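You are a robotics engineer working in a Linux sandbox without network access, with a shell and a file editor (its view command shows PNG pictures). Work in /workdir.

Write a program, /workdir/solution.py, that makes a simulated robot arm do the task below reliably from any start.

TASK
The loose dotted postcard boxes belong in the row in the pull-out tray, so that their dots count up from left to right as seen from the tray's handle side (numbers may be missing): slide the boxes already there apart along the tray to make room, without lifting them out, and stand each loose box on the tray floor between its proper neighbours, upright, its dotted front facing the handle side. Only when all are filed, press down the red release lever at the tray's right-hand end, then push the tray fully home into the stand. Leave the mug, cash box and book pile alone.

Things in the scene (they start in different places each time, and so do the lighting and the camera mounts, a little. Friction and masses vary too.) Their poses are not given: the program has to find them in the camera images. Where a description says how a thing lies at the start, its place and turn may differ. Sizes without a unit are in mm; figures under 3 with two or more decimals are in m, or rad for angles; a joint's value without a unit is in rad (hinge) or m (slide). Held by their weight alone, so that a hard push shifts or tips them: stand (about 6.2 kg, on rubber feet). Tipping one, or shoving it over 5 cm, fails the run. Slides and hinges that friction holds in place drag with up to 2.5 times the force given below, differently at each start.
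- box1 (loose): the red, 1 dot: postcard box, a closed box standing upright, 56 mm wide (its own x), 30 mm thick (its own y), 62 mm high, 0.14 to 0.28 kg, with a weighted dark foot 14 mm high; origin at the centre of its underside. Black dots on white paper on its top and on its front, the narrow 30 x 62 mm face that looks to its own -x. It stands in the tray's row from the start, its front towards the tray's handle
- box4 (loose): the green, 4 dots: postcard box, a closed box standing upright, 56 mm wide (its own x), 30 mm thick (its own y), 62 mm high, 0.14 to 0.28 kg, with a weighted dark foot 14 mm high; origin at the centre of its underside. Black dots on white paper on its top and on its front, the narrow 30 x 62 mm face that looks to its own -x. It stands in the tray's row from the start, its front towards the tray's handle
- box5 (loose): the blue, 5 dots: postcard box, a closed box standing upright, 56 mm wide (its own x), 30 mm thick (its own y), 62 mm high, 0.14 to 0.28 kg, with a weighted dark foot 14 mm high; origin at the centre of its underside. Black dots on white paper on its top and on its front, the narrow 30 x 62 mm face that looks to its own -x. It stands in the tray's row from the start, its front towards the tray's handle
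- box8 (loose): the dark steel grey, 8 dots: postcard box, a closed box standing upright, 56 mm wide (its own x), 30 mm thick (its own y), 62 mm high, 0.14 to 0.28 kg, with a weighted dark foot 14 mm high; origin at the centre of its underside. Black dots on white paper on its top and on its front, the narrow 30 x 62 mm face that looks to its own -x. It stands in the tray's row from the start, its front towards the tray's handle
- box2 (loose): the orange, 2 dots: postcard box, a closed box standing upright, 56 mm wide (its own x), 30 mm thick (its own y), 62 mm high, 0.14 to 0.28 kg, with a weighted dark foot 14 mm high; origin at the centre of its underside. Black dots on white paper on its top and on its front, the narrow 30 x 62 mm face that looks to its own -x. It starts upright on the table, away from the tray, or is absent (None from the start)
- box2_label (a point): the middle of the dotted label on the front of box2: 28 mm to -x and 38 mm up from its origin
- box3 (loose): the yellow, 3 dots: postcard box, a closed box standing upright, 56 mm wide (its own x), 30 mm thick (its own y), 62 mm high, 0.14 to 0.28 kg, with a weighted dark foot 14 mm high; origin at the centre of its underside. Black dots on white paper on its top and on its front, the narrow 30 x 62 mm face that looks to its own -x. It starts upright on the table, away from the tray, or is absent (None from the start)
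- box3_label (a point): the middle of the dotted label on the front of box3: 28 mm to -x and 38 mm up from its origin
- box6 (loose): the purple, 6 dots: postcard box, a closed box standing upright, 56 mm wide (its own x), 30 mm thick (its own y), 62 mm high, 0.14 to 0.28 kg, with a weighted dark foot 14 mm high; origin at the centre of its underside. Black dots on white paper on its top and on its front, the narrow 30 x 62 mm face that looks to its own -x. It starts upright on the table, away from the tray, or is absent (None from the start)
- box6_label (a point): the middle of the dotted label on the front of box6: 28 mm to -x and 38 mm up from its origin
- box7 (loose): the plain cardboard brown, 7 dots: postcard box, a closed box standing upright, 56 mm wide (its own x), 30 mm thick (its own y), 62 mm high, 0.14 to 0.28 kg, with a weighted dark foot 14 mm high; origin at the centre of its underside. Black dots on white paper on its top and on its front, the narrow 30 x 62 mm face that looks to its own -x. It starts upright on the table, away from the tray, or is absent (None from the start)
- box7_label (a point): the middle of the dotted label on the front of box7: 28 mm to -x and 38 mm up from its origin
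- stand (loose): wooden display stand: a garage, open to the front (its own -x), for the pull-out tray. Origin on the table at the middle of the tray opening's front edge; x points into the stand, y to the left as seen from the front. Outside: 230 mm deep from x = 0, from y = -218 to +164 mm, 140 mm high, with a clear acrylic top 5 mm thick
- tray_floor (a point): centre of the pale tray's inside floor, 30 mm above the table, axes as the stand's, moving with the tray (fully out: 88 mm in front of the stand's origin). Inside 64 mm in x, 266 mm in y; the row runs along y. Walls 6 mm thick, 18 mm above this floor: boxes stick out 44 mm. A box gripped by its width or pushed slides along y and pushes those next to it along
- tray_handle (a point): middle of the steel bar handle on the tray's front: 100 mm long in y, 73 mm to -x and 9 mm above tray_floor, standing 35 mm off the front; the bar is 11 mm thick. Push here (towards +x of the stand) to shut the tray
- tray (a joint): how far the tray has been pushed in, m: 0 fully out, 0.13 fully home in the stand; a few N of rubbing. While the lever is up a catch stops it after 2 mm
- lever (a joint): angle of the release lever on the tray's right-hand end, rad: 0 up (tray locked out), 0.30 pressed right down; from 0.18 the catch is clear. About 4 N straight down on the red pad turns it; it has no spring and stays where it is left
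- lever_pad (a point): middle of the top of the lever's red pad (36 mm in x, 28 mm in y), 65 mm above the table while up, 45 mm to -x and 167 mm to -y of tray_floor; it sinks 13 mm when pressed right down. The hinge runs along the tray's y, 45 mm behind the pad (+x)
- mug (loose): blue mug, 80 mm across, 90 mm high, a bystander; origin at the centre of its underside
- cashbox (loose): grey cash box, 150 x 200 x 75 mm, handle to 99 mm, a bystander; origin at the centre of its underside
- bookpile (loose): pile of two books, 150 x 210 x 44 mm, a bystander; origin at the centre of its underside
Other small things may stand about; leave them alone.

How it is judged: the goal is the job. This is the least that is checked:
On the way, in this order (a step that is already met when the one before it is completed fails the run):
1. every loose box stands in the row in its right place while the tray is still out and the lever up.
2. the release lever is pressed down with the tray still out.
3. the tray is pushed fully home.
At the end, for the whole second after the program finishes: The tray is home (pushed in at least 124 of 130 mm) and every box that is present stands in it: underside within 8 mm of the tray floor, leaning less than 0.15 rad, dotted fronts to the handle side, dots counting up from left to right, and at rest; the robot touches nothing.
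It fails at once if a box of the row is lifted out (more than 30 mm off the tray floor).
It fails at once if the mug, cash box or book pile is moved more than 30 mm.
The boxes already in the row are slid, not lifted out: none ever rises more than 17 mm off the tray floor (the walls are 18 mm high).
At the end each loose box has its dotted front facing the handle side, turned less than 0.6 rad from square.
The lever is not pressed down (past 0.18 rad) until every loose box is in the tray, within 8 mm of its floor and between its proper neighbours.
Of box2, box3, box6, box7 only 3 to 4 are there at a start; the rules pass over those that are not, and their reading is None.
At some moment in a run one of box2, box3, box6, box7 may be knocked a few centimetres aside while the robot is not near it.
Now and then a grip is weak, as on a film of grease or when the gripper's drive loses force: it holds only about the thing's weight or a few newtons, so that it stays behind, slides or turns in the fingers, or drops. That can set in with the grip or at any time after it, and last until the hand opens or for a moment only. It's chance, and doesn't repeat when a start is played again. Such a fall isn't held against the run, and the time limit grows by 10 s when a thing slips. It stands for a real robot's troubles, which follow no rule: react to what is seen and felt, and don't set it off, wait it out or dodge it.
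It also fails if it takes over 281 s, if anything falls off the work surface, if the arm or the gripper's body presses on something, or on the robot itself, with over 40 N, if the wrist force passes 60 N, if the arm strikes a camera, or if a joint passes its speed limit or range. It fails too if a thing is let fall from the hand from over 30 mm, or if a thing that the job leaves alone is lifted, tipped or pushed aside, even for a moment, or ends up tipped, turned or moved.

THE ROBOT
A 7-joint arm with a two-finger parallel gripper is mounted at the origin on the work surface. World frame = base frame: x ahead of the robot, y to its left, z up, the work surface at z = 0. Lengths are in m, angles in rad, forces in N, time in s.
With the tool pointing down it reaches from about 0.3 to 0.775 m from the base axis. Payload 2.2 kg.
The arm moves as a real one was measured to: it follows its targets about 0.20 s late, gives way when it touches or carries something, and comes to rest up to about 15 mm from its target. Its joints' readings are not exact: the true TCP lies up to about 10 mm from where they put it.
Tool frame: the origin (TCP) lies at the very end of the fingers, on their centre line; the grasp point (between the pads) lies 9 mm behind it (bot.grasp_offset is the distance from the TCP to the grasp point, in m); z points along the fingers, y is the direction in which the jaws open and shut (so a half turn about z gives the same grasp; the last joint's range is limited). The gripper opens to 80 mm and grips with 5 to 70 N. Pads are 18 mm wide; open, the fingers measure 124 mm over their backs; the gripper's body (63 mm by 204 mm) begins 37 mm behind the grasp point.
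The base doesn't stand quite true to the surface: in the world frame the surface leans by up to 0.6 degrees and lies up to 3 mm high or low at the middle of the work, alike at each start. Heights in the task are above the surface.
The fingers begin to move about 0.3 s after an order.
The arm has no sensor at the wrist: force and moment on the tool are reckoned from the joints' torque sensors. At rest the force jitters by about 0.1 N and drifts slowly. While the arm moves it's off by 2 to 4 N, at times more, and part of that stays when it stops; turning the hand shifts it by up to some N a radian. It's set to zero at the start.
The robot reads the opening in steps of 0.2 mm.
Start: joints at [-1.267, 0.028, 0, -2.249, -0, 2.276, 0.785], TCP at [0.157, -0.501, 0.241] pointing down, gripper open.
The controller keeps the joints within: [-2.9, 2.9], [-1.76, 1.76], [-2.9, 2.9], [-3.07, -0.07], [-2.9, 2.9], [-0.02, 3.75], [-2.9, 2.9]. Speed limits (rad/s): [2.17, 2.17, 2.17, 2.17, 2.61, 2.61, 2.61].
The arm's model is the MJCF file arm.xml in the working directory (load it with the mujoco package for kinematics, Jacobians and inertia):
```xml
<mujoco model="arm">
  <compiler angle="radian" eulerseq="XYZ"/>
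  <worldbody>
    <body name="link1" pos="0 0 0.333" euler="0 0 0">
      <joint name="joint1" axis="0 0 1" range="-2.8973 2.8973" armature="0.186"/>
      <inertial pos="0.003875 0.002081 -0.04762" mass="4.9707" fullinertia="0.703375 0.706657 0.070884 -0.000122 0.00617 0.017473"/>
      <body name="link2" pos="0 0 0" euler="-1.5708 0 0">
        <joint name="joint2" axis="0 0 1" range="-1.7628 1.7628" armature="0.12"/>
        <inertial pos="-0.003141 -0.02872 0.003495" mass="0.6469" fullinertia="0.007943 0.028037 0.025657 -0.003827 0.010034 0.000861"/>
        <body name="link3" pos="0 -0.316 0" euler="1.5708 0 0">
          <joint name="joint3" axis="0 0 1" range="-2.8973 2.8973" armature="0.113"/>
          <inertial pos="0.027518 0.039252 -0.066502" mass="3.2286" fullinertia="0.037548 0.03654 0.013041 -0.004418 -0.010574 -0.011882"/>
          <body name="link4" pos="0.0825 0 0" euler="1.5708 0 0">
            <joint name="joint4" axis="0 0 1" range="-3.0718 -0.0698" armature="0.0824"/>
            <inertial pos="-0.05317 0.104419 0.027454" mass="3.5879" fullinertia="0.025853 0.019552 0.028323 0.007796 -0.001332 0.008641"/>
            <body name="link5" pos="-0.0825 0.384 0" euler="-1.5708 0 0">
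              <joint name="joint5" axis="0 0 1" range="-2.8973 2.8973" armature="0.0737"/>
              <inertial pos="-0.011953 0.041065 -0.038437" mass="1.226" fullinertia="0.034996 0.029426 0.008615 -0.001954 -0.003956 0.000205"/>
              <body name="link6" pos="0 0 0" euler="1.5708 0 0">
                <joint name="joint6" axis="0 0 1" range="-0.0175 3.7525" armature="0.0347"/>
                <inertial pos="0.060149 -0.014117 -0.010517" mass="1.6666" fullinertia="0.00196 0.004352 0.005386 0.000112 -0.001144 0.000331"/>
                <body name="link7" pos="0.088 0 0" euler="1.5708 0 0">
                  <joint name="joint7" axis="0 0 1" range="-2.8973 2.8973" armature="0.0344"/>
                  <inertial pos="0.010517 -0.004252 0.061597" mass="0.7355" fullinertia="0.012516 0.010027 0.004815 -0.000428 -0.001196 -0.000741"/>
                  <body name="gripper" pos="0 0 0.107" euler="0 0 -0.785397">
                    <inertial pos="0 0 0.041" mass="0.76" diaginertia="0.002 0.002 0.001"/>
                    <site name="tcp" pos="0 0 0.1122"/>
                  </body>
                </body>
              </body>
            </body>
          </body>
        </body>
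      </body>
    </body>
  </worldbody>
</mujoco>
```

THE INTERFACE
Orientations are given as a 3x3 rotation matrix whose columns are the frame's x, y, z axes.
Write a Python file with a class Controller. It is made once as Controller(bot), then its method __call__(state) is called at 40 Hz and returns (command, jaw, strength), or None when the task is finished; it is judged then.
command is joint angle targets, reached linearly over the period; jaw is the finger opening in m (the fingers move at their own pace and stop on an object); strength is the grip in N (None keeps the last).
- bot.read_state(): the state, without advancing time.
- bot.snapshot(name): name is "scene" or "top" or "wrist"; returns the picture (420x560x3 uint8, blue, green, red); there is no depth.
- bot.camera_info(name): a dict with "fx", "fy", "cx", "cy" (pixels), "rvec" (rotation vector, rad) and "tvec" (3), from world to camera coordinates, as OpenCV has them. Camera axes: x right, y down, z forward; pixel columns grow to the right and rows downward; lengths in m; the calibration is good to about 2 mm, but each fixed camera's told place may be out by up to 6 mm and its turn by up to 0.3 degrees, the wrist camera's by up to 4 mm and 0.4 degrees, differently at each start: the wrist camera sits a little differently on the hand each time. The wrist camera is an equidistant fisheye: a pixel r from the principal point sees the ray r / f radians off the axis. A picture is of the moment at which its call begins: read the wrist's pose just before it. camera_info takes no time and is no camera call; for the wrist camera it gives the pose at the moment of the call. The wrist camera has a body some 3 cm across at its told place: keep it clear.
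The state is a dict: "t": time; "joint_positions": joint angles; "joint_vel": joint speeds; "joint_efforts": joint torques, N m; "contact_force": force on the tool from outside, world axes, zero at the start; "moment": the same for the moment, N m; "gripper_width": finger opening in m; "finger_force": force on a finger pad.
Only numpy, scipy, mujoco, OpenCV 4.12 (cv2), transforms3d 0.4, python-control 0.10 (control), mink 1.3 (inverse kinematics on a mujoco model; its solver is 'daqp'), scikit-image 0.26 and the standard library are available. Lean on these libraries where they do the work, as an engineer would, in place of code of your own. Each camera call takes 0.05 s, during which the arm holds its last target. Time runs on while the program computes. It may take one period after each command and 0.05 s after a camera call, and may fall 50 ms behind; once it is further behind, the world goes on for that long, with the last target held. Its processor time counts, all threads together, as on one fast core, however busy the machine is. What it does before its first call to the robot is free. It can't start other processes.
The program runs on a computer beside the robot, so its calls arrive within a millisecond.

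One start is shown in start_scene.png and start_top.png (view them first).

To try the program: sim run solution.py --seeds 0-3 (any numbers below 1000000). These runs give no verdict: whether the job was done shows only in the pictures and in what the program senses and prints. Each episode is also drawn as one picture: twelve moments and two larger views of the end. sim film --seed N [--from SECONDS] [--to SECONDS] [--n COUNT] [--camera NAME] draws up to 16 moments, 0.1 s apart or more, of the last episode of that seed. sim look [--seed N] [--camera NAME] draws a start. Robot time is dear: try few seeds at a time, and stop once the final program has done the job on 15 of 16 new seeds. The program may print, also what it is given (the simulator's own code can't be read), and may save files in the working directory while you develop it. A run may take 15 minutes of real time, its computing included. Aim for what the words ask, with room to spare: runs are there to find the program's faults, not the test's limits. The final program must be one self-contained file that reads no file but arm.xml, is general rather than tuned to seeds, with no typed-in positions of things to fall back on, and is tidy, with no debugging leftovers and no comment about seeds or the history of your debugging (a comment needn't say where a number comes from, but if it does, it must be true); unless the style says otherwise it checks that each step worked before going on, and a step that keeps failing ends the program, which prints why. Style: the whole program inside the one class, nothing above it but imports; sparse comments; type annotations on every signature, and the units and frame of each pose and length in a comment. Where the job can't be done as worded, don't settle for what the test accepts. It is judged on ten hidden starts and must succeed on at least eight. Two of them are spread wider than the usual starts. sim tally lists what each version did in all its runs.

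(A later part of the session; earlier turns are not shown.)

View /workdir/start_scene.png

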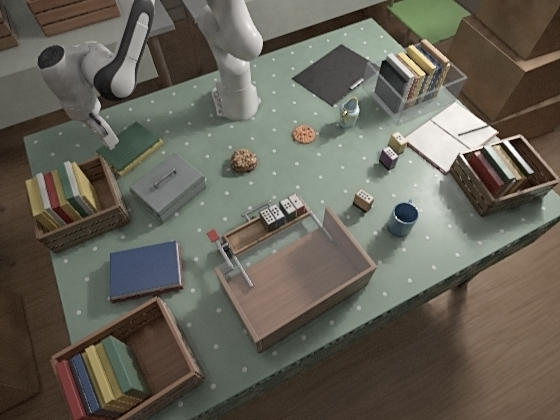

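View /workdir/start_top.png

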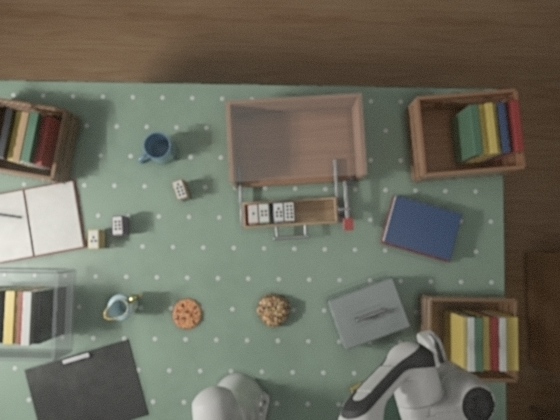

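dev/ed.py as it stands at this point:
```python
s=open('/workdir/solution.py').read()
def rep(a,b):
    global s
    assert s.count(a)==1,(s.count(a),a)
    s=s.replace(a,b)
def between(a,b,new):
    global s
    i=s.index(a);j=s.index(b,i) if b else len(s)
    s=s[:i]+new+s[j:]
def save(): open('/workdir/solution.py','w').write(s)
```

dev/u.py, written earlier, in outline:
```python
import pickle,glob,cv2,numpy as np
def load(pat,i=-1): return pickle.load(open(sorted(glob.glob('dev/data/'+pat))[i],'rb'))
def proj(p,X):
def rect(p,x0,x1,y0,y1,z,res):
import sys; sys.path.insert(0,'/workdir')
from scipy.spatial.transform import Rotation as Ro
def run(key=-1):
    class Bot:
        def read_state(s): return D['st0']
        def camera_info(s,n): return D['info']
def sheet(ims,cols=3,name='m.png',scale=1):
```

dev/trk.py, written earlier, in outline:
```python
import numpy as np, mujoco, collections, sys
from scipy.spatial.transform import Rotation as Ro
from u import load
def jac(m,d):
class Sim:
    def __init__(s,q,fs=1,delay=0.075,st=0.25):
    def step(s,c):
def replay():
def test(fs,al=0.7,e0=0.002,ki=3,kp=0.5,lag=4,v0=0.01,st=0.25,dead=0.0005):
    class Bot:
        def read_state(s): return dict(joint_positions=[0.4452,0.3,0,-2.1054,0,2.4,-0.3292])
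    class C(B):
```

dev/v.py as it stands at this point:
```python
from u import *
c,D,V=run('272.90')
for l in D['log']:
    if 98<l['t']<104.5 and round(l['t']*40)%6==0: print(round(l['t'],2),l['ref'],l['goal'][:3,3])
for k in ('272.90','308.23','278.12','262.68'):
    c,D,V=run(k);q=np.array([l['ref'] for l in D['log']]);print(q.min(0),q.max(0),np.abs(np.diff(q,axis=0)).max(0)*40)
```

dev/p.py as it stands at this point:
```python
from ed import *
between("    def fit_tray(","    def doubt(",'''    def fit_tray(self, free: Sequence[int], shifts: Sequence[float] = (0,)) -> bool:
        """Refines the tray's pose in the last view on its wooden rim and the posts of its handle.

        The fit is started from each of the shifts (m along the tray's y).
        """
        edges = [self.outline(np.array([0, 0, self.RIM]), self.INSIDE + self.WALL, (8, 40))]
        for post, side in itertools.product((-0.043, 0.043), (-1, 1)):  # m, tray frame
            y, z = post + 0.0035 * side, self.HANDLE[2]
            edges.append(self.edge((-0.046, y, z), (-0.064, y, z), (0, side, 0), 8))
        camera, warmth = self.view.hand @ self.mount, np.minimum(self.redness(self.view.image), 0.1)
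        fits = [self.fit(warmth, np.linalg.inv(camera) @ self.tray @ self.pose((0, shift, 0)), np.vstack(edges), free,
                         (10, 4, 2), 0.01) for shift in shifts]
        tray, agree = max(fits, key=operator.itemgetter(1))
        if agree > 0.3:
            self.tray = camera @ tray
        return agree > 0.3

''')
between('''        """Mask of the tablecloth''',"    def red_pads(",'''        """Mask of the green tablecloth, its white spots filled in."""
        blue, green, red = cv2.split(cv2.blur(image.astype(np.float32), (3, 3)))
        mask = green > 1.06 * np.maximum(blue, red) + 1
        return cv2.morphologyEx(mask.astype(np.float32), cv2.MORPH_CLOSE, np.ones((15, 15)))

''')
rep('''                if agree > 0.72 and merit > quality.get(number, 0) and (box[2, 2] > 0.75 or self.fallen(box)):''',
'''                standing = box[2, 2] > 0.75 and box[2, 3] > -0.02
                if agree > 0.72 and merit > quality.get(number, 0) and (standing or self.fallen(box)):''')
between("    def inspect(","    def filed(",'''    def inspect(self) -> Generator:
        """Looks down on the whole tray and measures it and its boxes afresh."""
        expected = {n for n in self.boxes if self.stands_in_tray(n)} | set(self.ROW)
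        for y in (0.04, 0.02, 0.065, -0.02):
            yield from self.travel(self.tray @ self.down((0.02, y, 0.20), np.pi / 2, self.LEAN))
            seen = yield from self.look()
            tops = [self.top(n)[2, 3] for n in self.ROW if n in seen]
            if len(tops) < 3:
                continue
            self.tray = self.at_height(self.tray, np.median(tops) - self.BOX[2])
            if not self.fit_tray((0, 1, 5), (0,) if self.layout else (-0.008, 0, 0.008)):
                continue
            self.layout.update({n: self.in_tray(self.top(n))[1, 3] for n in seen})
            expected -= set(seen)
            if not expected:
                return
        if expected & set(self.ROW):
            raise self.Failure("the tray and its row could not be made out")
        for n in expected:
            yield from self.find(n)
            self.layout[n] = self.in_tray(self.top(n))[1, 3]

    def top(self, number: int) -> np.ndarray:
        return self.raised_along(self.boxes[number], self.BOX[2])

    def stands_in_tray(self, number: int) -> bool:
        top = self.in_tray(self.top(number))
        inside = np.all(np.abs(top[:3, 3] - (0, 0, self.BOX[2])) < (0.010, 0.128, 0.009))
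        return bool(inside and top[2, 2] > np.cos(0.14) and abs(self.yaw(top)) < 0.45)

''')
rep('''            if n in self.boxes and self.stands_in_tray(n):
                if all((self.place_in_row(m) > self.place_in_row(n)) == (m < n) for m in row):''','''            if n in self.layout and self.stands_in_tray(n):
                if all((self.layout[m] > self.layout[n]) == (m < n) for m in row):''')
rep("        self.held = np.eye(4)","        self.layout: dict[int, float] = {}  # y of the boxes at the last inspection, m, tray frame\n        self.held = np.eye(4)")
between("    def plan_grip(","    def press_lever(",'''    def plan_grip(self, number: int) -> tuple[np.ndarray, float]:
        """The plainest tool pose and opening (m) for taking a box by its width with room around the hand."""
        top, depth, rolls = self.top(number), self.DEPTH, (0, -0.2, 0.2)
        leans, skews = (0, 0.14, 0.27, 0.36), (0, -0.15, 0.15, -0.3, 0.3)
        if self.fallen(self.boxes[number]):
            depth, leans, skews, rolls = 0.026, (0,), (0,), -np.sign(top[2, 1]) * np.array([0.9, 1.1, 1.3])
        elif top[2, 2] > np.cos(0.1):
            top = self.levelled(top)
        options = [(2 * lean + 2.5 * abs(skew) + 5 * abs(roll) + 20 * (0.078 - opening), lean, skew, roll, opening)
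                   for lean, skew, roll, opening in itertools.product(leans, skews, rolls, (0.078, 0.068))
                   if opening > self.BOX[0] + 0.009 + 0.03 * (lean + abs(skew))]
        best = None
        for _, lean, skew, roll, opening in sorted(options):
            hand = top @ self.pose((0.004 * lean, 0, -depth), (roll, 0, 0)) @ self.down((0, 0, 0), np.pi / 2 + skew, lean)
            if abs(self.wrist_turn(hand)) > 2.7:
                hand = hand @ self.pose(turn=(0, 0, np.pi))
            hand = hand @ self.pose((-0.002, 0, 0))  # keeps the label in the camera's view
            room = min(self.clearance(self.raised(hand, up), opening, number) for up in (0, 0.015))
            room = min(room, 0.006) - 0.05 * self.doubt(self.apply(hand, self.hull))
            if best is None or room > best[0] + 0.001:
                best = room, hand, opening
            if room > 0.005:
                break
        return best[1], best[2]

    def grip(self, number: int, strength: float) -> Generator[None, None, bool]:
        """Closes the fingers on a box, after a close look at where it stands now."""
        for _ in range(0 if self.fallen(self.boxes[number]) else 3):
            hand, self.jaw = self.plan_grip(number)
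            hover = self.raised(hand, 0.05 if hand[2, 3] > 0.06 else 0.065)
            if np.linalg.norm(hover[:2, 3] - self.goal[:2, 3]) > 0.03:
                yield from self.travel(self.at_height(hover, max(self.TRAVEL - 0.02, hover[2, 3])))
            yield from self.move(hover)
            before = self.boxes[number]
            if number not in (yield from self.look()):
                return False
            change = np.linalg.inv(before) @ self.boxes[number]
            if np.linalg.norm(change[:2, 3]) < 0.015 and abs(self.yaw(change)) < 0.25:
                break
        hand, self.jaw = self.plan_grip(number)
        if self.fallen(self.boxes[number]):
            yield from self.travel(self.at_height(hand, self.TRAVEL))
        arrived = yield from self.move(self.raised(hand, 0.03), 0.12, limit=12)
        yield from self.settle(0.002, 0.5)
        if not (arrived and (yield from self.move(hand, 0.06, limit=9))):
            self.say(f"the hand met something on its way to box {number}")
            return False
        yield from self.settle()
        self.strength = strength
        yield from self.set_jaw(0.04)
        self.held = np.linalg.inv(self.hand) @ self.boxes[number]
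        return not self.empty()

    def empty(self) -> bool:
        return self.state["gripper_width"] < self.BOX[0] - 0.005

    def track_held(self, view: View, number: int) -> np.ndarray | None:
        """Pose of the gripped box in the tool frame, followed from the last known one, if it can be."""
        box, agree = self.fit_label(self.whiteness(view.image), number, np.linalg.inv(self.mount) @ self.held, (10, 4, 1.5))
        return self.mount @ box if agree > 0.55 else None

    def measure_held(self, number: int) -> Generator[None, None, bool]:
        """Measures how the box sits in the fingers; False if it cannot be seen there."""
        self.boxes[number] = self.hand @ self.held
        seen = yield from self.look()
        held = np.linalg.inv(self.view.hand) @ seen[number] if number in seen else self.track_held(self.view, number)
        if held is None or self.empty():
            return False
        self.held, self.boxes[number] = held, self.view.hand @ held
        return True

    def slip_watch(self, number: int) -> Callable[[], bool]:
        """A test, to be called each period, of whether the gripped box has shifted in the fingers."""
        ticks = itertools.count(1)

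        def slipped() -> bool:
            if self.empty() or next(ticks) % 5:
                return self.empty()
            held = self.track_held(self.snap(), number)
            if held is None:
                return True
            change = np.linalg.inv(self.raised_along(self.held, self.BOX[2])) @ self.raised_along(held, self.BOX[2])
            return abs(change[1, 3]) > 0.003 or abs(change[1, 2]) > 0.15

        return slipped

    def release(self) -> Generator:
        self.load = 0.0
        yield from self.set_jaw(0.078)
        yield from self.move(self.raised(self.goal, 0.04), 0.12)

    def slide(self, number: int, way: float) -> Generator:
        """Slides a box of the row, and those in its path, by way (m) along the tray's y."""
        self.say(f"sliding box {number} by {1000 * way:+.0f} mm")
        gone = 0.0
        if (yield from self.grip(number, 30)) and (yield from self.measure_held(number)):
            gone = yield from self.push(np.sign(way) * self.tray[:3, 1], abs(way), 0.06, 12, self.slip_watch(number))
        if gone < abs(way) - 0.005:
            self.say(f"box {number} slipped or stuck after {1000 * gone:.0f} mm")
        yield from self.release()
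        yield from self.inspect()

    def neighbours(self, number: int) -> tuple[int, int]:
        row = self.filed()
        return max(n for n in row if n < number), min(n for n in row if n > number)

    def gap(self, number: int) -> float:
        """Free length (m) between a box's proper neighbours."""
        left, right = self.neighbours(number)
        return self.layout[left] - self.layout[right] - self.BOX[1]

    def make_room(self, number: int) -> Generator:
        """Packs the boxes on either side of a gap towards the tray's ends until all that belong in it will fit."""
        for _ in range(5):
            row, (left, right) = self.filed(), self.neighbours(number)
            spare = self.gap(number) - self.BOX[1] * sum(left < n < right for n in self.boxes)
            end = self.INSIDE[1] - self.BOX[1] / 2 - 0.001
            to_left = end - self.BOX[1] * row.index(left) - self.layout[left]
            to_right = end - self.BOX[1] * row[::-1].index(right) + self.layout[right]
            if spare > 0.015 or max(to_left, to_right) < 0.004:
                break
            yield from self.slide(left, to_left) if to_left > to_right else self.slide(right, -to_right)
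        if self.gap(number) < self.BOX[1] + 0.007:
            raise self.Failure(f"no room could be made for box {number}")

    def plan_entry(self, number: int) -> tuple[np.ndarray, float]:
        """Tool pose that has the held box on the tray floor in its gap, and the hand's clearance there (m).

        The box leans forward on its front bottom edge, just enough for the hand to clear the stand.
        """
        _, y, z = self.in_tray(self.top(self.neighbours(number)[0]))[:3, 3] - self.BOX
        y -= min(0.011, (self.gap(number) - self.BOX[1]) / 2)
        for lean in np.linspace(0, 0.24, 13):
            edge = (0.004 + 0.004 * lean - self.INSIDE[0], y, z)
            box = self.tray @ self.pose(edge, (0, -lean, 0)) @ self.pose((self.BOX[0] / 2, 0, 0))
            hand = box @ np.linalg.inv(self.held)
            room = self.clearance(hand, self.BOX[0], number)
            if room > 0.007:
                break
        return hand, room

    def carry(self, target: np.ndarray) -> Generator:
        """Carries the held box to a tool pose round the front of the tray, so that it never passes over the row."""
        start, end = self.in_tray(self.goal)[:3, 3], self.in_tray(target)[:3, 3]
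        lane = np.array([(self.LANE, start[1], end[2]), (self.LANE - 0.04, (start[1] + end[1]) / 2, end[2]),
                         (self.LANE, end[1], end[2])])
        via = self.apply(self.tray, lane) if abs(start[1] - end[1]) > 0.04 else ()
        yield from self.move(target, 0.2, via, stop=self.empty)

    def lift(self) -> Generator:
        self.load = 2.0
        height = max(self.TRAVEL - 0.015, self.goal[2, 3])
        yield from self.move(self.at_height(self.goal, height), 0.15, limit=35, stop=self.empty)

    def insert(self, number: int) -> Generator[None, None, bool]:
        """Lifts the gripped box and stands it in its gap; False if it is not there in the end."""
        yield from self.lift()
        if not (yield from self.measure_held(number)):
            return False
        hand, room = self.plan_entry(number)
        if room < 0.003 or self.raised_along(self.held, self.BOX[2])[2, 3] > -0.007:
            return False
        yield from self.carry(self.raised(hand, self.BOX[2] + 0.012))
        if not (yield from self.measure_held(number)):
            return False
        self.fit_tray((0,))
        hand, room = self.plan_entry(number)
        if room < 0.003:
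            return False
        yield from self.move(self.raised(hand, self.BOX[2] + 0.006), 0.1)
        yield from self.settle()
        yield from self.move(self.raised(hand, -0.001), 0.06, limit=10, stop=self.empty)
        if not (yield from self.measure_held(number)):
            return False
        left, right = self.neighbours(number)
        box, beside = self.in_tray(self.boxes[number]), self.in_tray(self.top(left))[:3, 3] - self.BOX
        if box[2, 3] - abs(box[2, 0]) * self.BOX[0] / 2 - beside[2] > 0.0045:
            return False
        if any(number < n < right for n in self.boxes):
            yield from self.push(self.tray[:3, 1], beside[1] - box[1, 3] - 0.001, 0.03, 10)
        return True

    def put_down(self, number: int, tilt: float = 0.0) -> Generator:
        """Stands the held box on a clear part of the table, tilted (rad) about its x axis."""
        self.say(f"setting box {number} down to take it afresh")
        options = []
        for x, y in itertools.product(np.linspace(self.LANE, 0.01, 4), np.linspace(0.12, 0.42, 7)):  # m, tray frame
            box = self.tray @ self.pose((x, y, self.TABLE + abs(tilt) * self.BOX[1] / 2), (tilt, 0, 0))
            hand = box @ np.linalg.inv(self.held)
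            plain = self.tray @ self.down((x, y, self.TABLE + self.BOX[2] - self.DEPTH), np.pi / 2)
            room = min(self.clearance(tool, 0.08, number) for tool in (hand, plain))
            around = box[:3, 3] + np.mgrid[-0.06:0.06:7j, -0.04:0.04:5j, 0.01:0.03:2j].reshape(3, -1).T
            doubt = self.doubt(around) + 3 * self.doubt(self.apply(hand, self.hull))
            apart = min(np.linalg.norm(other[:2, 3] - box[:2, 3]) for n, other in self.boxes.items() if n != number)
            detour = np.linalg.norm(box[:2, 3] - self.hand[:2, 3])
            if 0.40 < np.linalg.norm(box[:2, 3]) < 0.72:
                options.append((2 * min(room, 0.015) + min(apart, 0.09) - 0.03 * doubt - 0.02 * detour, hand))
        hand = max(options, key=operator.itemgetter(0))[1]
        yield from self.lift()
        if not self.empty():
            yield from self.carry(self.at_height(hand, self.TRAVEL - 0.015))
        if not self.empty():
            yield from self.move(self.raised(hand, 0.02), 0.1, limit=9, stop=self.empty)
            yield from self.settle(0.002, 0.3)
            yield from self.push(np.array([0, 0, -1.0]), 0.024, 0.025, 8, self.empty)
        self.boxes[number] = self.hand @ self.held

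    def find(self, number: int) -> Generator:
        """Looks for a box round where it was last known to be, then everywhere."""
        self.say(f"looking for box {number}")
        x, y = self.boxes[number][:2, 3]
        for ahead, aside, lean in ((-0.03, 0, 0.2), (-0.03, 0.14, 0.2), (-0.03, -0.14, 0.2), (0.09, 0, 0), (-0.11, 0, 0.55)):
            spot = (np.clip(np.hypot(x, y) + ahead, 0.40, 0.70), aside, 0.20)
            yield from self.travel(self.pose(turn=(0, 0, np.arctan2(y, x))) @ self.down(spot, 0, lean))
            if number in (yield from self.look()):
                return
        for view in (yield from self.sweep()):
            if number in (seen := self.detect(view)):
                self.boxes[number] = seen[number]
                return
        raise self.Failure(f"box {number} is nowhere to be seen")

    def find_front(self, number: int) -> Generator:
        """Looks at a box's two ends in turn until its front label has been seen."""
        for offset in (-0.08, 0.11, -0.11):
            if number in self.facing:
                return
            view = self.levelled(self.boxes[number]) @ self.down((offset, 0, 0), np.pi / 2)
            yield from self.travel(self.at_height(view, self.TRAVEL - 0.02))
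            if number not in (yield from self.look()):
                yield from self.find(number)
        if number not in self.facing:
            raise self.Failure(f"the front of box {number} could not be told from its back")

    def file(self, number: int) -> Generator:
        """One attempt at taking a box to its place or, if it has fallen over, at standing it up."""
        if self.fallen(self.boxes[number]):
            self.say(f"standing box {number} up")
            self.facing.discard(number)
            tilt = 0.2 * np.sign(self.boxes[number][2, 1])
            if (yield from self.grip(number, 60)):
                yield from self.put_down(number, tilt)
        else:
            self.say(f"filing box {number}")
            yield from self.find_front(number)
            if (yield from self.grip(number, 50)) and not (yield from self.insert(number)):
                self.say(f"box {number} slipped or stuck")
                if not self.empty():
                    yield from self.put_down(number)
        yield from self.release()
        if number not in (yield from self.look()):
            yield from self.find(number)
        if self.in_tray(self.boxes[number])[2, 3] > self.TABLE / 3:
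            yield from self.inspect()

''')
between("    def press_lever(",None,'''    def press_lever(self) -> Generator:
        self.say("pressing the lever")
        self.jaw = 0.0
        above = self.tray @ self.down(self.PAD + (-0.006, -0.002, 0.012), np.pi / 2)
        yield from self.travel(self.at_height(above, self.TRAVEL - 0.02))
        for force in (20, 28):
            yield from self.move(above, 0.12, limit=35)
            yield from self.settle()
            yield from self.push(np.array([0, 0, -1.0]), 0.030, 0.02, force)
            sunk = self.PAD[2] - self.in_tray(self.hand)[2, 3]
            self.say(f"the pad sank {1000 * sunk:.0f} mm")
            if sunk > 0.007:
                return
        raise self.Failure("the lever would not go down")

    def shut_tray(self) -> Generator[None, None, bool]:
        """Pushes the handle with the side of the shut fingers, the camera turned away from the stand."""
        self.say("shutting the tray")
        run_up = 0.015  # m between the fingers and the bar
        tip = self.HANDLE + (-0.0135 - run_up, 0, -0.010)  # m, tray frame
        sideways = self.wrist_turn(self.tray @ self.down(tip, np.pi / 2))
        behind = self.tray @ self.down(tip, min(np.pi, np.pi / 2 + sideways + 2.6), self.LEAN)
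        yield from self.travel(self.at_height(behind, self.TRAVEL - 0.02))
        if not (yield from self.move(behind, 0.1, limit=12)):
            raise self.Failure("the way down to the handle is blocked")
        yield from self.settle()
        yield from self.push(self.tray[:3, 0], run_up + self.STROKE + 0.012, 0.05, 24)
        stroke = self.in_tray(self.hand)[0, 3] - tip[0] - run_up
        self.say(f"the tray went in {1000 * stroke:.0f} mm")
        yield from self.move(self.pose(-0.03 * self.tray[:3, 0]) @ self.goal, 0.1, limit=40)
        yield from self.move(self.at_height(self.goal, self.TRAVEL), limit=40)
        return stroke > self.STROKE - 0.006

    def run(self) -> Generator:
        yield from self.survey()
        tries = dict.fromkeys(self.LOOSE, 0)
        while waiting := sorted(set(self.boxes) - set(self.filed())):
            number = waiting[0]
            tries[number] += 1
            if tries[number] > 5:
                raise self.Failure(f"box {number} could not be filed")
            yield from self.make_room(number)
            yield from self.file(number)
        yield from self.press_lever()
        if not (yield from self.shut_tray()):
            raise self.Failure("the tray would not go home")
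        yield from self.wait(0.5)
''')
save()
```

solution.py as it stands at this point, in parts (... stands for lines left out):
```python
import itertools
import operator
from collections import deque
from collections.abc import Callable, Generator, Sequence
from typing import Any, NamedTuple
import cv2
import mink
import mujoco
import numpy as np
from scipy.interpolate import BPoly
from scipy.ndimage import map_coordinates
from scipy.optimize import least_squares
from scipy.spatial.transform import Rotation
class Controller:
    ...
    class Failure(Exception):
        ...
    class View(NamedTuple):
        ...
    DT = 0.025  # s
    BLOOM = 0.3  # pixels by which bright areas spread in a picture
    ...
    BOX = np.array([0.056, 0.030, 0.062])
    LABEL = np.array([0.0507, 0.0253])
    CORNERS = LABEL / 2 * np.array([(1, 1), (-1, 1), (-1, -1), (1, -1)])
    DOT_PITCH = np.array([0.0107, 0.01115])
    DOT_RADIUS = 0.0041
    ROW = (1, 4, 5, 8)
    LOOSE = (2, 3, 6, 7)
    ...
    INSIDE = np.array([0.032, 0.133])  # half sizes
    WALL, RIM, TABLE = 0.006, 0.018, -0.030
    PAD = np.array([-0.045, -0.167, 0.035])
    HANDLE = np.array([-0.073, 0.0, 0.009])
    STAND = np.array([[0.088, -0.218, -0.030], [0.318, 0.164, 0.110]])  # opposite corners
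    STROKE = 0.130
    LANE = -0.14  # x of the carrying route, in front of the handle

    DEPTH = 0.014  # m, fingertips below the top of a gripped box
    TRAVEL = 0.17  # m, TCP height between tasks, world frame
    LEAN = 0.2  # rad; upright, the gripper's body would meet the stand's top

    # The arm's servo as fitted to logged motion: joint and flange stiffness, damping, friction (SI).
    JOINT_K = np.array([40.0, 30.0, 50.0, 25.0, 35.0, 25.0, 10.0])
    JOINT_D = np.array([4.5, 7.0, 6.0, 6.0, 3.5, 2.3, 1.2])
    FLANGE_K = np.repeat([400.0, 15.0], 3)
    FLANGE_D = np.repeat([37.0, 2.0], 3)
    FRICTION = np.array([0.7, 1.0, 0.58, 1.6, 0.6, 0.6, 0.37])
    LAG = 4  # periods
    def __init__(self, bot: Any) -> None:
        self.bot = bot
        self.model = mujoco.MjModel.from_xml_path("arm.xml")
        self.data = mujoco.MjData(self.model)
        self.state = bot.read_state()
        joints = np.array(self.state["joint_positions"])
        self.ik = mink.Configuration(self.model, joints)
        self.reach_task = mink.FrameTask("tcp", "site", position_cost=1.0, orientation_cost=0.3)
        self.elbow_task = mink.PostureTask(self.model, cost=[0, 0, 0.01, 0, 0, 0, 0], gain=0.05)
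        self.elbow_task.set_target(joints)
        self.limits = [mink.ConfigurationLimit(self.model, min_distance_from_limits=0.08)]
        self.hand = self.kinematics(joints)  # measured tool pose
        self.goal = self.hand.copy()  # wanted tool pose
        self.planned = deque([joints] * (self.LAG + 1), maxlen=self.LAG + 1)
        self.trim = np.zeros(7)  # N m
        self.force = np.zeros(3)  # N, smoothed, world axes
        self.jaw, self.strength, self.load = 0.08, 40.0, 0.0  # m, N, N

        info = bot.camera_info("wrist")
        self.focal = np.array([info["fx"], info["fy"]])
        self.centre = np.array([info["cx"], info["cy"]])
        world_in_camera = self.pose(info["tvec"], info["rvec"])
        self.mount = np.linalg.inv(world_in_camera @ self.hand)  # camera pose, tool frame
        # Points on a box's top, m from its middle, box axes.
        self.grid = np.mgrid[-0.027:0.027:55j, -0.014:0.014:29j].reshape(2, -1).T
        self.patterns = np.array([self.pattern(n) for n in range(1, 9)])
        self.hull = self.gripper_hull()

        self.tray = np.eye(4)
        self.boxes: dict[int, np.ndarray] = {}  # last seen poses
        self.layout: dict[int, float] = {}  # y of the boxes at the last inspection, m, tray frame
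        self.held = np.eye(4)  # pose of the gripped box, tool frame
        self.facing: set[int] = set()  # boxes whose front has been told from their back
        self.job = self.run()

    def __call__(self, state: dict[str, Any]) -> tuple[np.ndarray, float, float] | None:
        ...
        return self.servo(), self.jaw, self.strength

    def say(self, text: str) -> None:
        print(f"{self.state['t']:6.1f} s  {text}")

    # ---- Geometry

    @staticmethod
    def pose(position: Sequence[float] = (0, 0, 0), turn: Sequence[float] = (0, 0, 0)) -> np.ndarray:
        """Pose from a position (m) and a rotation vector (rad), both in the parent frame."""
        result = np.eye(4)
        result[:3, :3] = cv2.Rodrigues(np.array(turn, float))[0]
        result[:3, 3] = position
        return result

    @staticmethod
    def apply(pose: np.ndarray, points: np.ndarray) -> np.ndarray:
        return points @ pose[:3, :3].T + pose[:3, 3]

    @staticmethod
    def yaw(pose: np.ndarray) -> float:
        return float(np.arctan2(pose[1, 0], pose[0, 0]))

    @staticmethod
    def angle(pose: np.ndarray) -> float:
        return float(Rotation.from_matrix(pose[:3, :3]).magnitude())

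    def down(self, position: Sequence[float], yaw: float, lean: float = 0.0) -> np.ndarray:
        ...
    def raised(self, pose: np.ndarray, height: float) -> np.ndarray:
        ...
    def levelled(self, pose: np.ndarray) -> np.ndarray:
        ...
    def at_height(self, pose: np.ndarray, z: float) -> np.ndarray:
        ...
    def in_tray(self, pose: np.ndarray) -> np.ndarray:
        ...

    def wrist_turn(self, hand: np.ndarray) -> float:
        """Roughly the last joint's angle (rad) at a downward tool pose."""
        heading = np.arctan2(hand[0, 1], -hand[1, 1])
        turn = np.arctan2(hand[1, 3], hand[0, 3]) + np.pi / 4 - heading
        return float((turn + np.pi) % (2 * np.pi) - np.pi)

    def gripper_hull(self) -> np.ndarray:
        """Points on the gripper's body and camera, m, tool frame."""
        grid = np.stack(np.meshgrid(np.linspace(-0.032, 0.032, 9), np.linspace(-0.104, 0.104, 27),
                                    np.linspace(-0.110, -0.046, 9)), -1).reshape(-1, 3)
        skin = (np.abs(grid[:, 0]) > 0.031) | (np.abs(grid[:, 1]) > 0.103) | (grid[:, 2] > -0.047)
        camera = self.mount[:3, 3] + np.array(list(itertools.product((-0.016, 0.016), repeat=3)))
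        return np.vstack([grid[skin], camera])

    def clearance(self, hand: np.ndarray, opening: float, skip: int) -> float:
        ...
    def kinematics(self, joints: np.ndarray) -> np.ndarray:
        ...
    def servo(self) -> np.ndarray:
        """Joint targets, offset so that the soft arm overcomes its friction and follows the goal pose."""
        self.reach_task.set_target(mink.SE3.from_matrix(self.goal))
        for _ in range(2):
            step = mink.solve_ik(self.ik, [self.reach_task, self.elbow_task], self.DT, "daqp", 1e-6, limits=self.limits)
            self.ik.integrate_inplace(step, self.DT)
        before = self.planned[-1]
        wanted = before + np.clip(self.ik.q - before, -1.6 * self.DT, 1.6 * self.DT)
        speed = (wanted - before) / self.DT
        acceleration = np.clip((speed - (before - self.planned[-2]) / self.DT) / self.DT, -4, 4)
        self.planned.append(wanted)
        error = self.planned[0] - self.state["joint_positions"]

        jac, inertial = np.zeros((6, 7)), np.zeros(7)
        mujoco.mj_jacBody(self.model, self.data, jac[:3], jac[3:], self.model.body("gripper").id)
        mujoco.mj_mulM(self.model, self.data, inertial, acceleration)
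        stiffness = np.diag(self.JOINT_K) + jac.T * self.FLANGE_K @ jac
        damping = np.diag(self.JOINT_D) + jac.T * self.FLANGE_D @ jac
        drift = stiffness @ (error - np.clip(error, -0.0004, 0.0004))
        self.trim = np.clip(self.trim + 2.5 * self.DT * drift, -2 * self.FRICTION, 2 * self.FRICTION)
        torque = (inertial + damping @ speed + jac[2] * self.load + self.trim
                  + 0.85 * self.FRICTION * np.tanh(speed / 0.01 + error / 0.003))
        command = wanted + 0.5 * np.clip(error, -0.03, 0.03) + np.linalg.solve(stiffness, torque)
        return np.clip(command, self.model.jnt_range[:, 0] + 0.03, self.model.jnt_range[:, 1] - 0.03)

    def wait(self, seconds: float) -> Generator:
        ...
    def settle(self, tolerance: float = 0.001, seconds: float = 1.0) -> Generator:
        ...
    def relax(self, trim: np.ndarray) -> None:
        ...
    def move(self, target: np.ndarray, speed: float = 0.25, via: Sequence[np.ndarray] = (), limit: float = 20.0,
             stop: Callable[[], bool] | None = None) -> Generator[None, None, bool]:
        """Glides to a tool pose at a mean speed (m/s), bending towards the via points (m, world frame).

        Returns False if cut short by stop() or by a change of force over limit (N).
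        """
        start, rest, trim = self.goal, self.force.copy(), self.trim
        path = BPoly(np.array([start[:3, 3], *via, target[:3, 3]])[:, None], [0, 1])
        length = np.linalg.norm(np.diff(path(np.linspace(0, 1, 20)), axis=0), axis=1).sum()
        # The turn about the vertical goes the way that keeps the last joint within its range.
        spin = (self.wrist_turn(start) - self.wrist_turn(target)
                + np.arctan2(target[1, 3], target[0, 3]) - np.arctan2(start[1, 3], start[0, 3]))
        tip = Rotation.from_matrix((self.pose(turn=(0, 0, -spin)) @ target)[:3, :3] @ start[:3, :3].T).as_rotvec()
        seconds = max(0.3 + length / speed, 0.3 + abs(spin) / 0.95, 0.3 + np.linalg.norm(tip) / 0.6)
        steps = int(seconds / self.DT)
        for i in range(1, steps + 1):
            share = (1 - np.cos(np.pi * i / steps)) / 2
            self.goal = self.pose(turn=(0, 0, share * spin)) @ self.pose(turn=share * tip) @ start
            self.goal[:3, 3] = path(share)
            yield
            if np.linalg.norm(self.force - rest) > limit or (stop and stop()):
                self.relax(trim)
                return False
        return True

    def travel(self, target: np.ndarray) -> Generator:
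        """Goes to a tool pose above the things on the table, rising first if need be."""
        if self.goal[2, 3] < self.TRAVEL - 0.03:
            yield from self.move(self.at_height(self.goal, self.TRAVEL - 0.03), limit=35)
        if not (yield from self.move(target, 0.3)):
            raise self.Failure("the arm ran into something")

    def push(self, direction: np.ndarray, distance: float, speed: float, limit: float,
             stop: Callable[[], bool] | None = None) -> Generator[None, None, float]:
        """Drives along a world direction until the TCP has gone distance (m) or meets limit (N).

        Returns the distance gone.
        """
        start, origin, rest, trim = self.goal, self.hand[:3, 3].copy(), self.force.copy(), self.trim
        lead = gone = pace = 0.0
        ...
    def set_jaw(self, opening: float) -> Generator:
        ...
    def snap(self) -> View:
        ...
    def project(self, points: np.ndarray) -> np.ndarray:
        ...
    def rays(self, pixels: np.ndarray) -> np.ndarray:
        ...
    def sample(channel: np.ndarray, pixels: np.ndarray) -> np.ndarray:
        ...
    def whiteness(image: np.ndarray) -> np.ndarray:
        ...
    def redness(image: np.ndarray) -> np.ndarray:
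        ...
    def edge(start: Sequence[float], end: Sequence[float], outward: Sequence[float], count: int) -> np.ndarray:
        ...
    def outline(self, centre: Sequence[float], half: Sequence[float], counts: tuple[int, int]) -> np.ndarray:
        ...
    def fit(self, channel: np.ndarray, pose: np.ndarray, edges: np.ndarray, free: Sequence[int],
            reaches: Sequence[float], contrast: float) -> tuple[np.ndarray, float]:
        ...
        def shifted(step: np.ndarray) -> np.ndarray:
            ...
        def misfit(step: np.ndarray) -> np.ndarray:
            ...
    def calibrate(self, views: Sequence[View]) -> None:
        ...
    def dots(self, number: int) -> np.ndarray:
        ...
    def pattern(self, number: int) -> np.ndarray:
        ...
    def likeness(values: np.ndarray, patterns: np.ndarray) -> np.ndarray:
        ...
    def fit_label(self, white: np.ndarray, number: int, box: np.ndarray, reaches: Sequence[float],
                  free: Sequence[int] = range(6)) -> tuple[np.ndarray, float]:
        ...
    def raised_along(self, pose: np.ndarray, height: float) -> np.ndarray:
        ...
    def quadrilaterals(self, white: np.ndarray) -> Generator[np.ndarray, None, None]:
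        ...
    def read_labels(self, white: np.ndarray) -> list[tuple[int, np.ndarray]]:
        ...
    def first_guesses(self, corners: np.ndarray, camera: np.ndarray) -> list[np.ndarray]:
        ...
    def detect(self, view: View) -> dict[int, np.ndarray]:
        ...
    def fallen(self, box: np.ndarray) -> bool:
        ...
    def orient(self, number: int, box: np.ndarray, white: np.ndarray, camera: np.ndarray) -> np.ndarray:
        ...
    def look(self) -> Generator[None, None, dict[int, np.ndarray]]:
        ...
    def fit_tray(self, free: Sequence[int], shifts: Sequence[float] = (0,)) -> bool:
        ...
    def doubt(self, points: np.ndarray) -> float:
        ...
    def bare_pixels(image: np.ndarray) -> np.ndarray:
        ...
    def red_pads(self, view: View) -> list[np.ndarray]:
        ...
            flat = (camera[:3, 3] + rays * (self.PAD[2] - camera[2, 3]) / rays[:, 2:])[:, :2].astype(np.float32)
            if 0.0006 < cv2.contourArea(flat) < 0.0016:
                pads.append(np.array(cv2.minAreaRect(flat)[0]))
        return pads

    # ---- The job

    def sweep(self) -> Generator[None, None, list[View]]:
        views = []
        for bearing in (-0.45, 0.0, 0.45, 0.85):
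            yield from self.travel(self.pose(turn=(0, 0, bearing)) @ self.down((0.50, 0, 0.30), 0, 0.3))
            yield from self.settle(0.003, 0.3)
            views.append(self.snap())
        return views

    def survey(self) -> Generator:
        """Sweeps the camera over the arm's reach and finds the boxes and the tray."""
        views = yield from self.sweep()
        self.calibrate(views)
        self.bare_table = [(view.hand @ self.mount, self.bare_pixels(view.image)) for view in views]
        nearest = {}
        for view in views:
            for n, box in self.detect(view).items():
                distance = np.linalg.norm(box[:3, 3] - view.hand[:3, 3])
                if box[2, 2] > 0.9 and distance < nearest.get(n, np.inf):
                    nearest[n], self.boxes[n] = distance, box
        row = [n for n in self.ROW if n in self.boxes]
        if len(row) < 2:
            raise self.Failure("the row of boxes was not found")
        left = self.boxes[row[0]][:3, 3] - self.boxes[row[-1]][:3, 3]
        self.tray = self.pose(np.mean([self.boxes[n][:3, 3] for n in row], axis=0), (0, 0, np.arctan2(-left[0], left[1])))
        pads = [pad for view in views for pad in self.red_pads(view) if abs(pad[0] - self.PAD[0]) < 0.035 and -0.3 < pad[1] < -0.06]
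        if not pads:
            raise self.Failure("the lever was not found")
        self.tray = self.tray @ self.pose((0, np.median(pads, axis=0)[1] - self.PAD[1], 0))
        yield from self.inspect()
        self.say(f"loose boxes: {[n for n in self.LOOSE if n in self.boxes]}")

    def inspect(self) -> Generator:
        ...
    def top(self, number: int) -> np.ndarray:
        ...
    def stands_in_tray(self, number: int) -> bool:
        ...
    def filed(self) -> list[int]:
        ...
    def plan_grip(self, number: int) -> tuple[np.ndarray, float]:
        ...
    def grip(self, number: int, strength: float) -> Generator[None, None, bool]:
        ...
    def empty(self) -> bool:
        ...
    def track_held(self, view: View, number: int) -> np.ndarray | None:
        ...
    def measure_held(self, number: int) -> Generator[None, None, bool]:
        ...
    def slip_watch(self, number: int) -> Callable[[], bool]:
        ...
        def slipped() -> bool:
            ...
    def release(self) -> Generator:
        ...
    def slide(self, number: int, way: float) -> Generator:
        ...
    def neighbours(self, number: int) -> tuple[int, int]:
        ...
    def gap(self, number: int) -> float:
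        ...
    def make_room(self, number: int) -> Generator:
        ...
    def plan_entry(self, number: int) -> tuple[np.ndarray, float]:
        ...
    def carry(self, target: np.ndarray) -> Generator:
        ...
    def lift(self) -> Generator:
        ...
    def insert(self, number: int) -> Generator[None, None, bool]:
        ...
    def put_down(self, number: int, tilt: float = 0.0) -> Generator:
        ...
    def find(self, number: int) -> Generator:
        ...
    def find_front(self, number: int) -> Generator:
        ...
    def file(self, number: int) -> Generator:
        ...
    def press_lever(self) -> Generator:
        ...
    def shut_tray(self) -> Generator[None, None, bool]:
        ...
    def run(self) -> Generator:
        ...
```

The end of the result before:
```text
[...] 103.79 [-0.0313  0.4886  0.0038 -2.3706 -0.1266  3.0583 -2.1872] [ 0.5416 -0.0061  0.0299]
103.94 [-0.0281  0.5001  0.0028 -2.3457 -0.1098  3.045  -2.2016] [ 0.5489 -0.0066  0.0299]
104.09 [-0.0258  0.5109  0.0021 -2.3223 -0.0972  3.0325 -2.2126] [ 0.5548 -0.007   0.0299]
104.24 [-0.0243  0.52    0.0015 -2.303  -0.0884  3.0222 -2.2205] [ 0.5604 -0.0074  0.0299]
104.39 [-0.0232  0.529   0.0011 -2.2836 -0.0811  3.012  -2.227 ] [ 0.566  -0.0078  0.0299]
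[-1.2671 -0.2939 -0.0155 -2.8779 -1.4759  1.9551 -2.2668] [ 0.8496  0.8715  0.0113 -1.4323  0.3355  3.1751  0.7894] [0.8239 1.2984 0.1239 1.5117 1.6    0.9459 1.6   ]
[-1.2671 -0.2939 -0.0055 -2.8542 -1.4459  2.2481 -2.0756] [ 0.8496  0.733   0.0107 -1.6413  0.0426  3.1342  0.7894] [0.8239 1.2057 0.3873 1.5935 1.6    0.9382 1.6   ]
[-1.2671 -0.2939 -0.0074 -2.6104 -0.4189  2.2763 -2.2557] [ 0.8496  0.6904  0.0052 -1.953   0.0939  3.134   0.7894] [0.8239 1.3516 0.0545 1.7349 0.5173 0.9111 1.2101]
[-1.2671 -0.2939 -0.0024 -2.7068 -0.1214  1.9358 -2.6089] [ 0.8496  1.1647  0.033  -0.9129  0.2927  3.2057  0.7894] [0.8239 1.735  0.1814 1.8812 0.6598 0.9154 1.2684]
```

```bash
cd /workdir; cat > dev/p.py <<'E'
from ed import *
rep('''        self.elbow_task = mink.PostureTask(self.model, cost=[0, 0, 0.01, 0, 0, 0, 0], gain=0.05)
        self.elbow_task.set_target(joints)
''','''        self.posture_task = mink.PostureTask(self.model, cost=[0, 0, 0.02, 0, 0.02, 0, 0], gain=0.03)
        self.posture_task.set_target(np.zeros(7))
        self.tasks = [self.reach_task, self.posture_task]
''')
rep("[self.reach_task, self.elbow_task]","self.tasks")
rep("    TRAVEL = 0.17  #","    TRAVEL = 0.158  #")
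rep("    def gripper_hull(",'''    @staticmethod
    def stretch(hand: np.ndarray) -> float:
        """Roughly the distance (m) from shoulder to wrist at a tool pose."""
        above = hand[:3, 3] - 0.219 * hand[:3, 2] - (0, 0, 0.333)
        outward = np.cross(hand[:3, 2], (above[1], -above[0], 0))
        return float(np.linalg.norm(above - 0.088 * outward / np.linalg.norm(outward)))

    def gripper_hull(''')
rep("    LEAN = 0.2 ","    STRETCH = 0.719  # m, shoulder to wrist with the elbow straight\n    LEAN = 0.2 ")
rep('''        seconds = max(0.3 + length / speed, 0.3 + abs(spin) / 0.95, 0.3 + np.linalg.norm(tip) / 0.6)
        steps = int(seconds / self.DT)
''','''        bend = 2 * np.ptp([np.arccos(min(1.0, self.stretch(end) / self.STRETCH)) for end in (start, target)])
        steps = int((0.3 + max(length / speed, abs(spin) / 0.9, np.linalg.norm(tip) / 0.5, bend / 0.5)) / self.DT)
''')
between("    def travel(","    def push(",'''    def travel(self, target: np.ndarray) -> Generator:
        """Goes to a tool pose above the things on the table, or as near as the arm reaches."""
        while self.stretch(target) > self.STRETCH - 0.01:
            target = self.pose((*(-0.005 * target[:2, 3]), 0)) @ target
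        if self.goal[2, 3] < self.TRAVEL - 0.005:
            yield from self.move(self.at_height(self.goal, self.TRAVEL), limit=35)
        if not (yield from self.move(target, 0.3)):
            raise self.Failure("the arm ran into something")

''')
import ed
ed.s=ed.s.replace("self.TRAVEL - 0.02","self.TRAVEL").replace("self.TRAVEL - 0.015","self.TRAVEL")
rep("            room = min(room, 0.006) - 0.05","            room = min(room, 0.006, self.STRETCH - 0.008 - self.stretch(self.at_height(hand, self.TRAVEL)),\n                       self.STRETCH - 0.008 - self.stretch(hand))\n            room -= 0.05")
between("    def sweep(","        row = [n for n in self.ROW if n in self.boxes]",'''    def sweep(self, radius: float, bearings: Sequence[float]) -> Generator[None, None, list[View]]:
        """Pictures from high up, the TCP at a radius (m) and bearings (rad) from the base."""
        views = []
        for bearing in bearings:
            yield from self.travel(self.pose(turn=(0, 0, bearing)) @ self.down((radius, 0, 0.30), 0, 0.3))
            yield from self.settle(0.003, 0.3)
            views.append(self.snap())
        return views

    def note_new_boxes(self, views: Sequence[View]) -> None:
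        """Takes each box not known so far from the picture that shows it nearest."""
        nearest = dict.fromkeys(self.boxes, 0.0)
        for view in views:
            for n, box in self.detect(view).items():
                distance = np.linalg.norm(box[:3, 3] - view.hand[:3, 3])
                if box[2, 2] > 0.9 and distance < nearest.get(n, np.inf):
                    nearest[n], self.boxes[n] = distance, box

    def survey(self) -> Generator:
        """Sweeps the camera over the arm's reach and finds the boxes and the tray."""
        views = yield from self.sweep(0.50, (-0.45, 0.0, 0.45, 0.85))
        self.calibrate(views)
        self.note_new_boxes(views)
        for radius, bearings in ((0.60, (0.7, 0.35, -0.1)), (0.42, (-0.3, 0.25, 0.7))):
            if len(self.boxes) < (8 if radius > 0.5 else 7):
                more = yield from self.sweep(radius, bearings)
                self.note_new_boxes(more)
                views += more
        self.bare_table = [(view.hand @ self.mount, self.bare_pixels(view.image)) for view in views]
''')
rep('''        self.say(f"loose boxes: {[n for n in self.LOOSE if n in self.boxes]}")
''','''        loose = [n for n in self.LOOSE if n in self.boxes]
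        self.say(f"loose boxes: {loose}")
        if len(loose) < 3:
            raise self.Failure("fewer than three loose boxes were found")
''')
rep("(yield from self.sweep()):","(yield from self.sweep(0.50, (0.85, 0.45, 0.0, -0.45))):")
rep('''    def track_held(''','''    def holding(self) -> bool:
        return not self.empty() and self.raised_along(self.held, self.BOX[2])[2, 3] < 0.002

    def track_held(''')
rep('''        self.held, self.boxes[number] = held, self.view.hand @ held
        return True''','''        self.held, self.boxes[number] = held, self.view.hand @ held
        return self.holding()''')
rep('''                if not self.empty():
                    yield from self.put_down(number)''','''                if self.holding():
                    yield from self.put_down(number)''')
rep("0.15, limit=35, stop=self.empty)","0.15, limit=35)")
between('''        start, end = self.in_tray(self.goal)''','''        yield from self.move(target, 0.2, via''','''        (x0, y0, _), (x1, y1, z) = self.in_tray(self.goal)[:3, 3], self.in_tray(target)[:3, 3]
        first, last = ((min(x, -0.05) if abs(y) > 0.2 else self.LANE, y, z) for x, y in ((x0, y0), (x1, y1)))
        lane = np.array([first, (self.LANE - 0.04, np.clip((y0 + y1) / 2, -0.2, 0.2), z), last])
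        via = self.apply(self.tray, lane) if min(y0, y1) < 0.2 and abs(y0 - y1) > 0.04 else ()
''')
rep("end = self.INSIDE[1] - self.BOX[1] / 2 - 0.001","end = self.INSIDE[1] - self.BOX[1] / 2 - 0.002")
between("    def press_lever(","    def run(",'''    def press_lever(self) -> Generator:
        self.say("pressing the lever")
        self.jaw = 0.0
        pad = self.PAD + (0, 0, self.in_tray(self.top(self.ROW[-1]))[2, 3] - self.BOX[2])  # m, tray frame
        above = self.tray @ self.down(pad + (-0.006, -0.002, 0.012), np.pi / 2)
        yield from self.travel(self.at_height(above, self.TRAVEL))
        for force in (22, 28):
            yield from self.move(above, 0.12, limit=35)
            yield from self.settle()
            gone = yield from self.push(np.array([0, 0, -1.0]), 0.032, 0.02, force)
            sunk = pad[2] - self.in_tray(self.hand)[2, 3]
            self.say(f"the pad sank {1000 * sunk:.0f} mm")
            if sunk > 0.008 and gone < 0.031:
                return
        raise self.Failure("the lever would not go down")

    def shut_tray(self, stroke: float) -> Generator[None, None, float]:
        """Pushes the handle with the side of the shut fingers; takes and returns how far in (m) the tray is."""
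        self.say("shutting the tray")
        touch = self.HANDLE + (-0.0135, 0, -0.010)  # TCP against the bar, m, tray frame
        start = self.apply(self.tray, touch + (stroke - 0.015, 0, 0))
        bearing = np.arctan2(start[1], start[0])
        # The camera faces away from the stand as far as the last joint allows.
        turn = min(np.pi + self.yaw(self.tray) - bearing, np.pi / 4 + 2.7)
        behind = self.pose(start, (0, 0, bearing)) @ self.down((0, 0, 0), turn, 0.16)
        yield from self.travel(self.at_height(behind, self.TRAVEL))
        if not (yield from self.move(behind, 0.1, limit=12)):
            raise self.Failure("the way down to the handle is blocked")
        yield from self.settle()
        yield from self.push(self.tray[:3, 0], self.STROKE - stroke + 0.027, 0.05, 22)
        stroke = self.in_tray(self.hand)[0, 3] - touch[0]
        self.say(f"the tray is {1000 * stroke:.0f} mm in")
        yield from self.move(self.pose(-0.03 * self.tray[:3, 0]) @ self.goal, 0.1, limit=40)
        yield from self.move(self.at_height(self.goal, self.TRAVEL), limit=40)
        return stroke

''')
between("        yield from self.press_lever()\n        if not",None,'''        stroke = 0.0
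        for _ in range(3):
            if stroke < 0.01:
                yield from self.press_lever()
            stroke = yield from self.shut_tray(stroke)
            if stroke > self.STROKE - 0.005:
                return
        raise self.Failure("the tray would not go home")
''')
save()
E
python dev/p.py; cat > dev/mot.py <<'E'
from u import *
from trk import Sim
import itertools
c0,D,V=run()
def test(x,y,yaw):
    from solution import Controller as C
    class Bot:
        def read_state(s): return D['st0']
        def camera_info(s,n): return D['info']
    c=C(Bot());c.say=lambda t:None;c.tray=c.pose((x,y,.03),(0,0,yaw));c.boxes[8]=c.tray@c.pose((0,-.118,0));ph=['']
    def job():
        ph[0]='sweep';yield from c.travel(c.down((.5,0,.3),0,.3))
        ph[0]='over';yield from c.travel(c.tray@c.down((.02,.04,.2),np.pi/2,.2))
        for y0,y1 in ((.09,-.06),(-.11,0.11)):
            h=c.tray@c.down((0,y0,.048),np.pi/2,.27);ph[0]='row'
            yield from c.travel(c.at_height(h,.158));yield from c.move(c.raised(h,.03));yield from c.settle();ph[0]='down';yield from c.move(h,.06)
            ph[0]='slide';yield from c.push(c.tray[:3,1]*np.sign(y1-y0),abs(y1-y0),.06,12)
        for r in (.79,.40):
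            ph[0]=f'r{r}';h=c.pose(turn=(0,0,.6))@c.down((r,0,.048),1,0)
            yield from c.travel(c.at_height(h,.158));yield from c.move(c.raised(h,.065));yield from c.move(h,.06);yield from c.lift()
            yield from c.carry(c.tray@c.down((-.01,-.08,.126),np.pi/2,.2))
        ph[0]='shut';yield from c.shut_tray(0)
    c.job=job();q=np.array(D['st0']['joint_positions']);S=Sim(q);out={};t=0;G=[]
    while True:
        st=dict(D['st0'],t=t,joint_positions=q,joint_vel=S.d.qvel.copy(),gripper_width=.056);r=c(st)
        if r is None:break
        q=S.step(r[0]);t+=.025;G.append(c.goal.copy());g=G[max(0,len(G)-5)]
        e=np.array([np.linalg.norm(g[:3,3]-c.hand[:3,3])*1e3,c.angle(np.linalg.inv(g)@c.hand)*1e3,np.abs(S.d.qvel).max()*10,abs(q[4])*10,abs(q[6])*10,-q[3]*10])
        out[ph[0]]=np.maximum(out.get(ph[0],0),e)
    print((x,y,yaw),' '.join(f"{k}{v.round().astype(int).tolist()}" for k,v in out.items() if k!='sweep'))
for a in [(.5,0,-.08),(.46,0.03,-.25),(.46,-.2,.2),(.47,-.1,0),(.63,-.22,.15),(.63,.05,-.2)]: test(*a)
E
python dev/mot.py; cat > dev/v.py <<'E'
from u import *
c,D,V=run('281.64')
A=[];b=[]
for i,px in ((2,(87,332)),(3,(238,298))):
    cam=V[i].hand@c.mount;d=cam[:3,:3]@c.rays(np.array(px,float));d/=np.linalg.norm(d);P=np.eye(3)-np.outer(d,d);A.append(P);b.append(P@cam[:3,3])
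print('jug spout',np.linalg.lstsq(np.vstack(A),np.concatenate(b))[:2])
E
python dev/v.py
```

```text
(0.5, 0, -0.08) over[2, 6, 11, 1, 8, 25] row[4, 7, 8, 3, 11, 26] down[2, 5, 2, 2, 10, 26] slide[3, 3, 3, 1, 10, 26] r0.79[9, 12, 16, 2, 9, 28] r0.4[3, 6, 10, 1, 9, 29] shut[3, 7, 10, 1, 23, 28]
(0.46, 0.03, -0.25) over[2, 6, 10, 1, 8, 25] row[6, 9, 18, 5, 6, 28] down[2, 4, 3, 4, 7, 28] slide[2, 5, 4, 3, 7, 28] r0.79[10, 12, 16, 4, 6, 29] r0.4[5, 19, 19, 3, 6, 30] shut[3, 5, 10, 1, 21, 29]
(0.46, -0.2, 0.2) over[2, 6, 15, 2, 15, 25] row[4, 4, 10, 7, 19, 27] down[2, 5, 6, 6, 19, 27] slide[2, 5, 6, 5, 19, 27] r0.79[114, 157, 32, 6, 18, 30] r0.4[164, 281, 33, 8, 19, 30] shut[4, 7, 9, 3, 27, 28]
(0.47, -0.1, 0) over[2, 6, 13, 1, 9, 25] row[4, 4, 8, 4, 16, 27] down[2, 4, 2, 3, 15, 27] slide[2, 4, 3, 2, 14, 27] r0.79[9, 12, 16, 2, 14, 29] r0.4[74, 127, 28, 5, 14, 30] shut[4, 5, 9, 2, 26, 29]
(0.63, -0.22, 0.15) over[1, 5, 14, 1, 13, 25] row[4, 6, 4, 2, 16, 21] down[2, 5, 2, 1, 16, 21] slide[2, 6, 2, 1, 16, 21] r0.79[9, 12, 16, 1, 15, 25] r0.4[3, 5, 11, 1, 15, 28] shut[3, 5, 8, 1, 27, 22]
(0.63, 0.05, -0.2) over[1, 5, 8, 1, 8, 25] row[5, 5, 6, 2, 6, 22] down[3, 5, 2, 1, 6, 22] slide[2, 5, 2, 1, 6, 22] r0.79[9, 12, 16, 1, 6, 24] r0.4[3, 6, 6, 1, 6, 27] shut[3, 4, 11, 1, 21, 24]
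jug spout (array([0.2536, 0.3762, 0.0861]), array([0.]))
```

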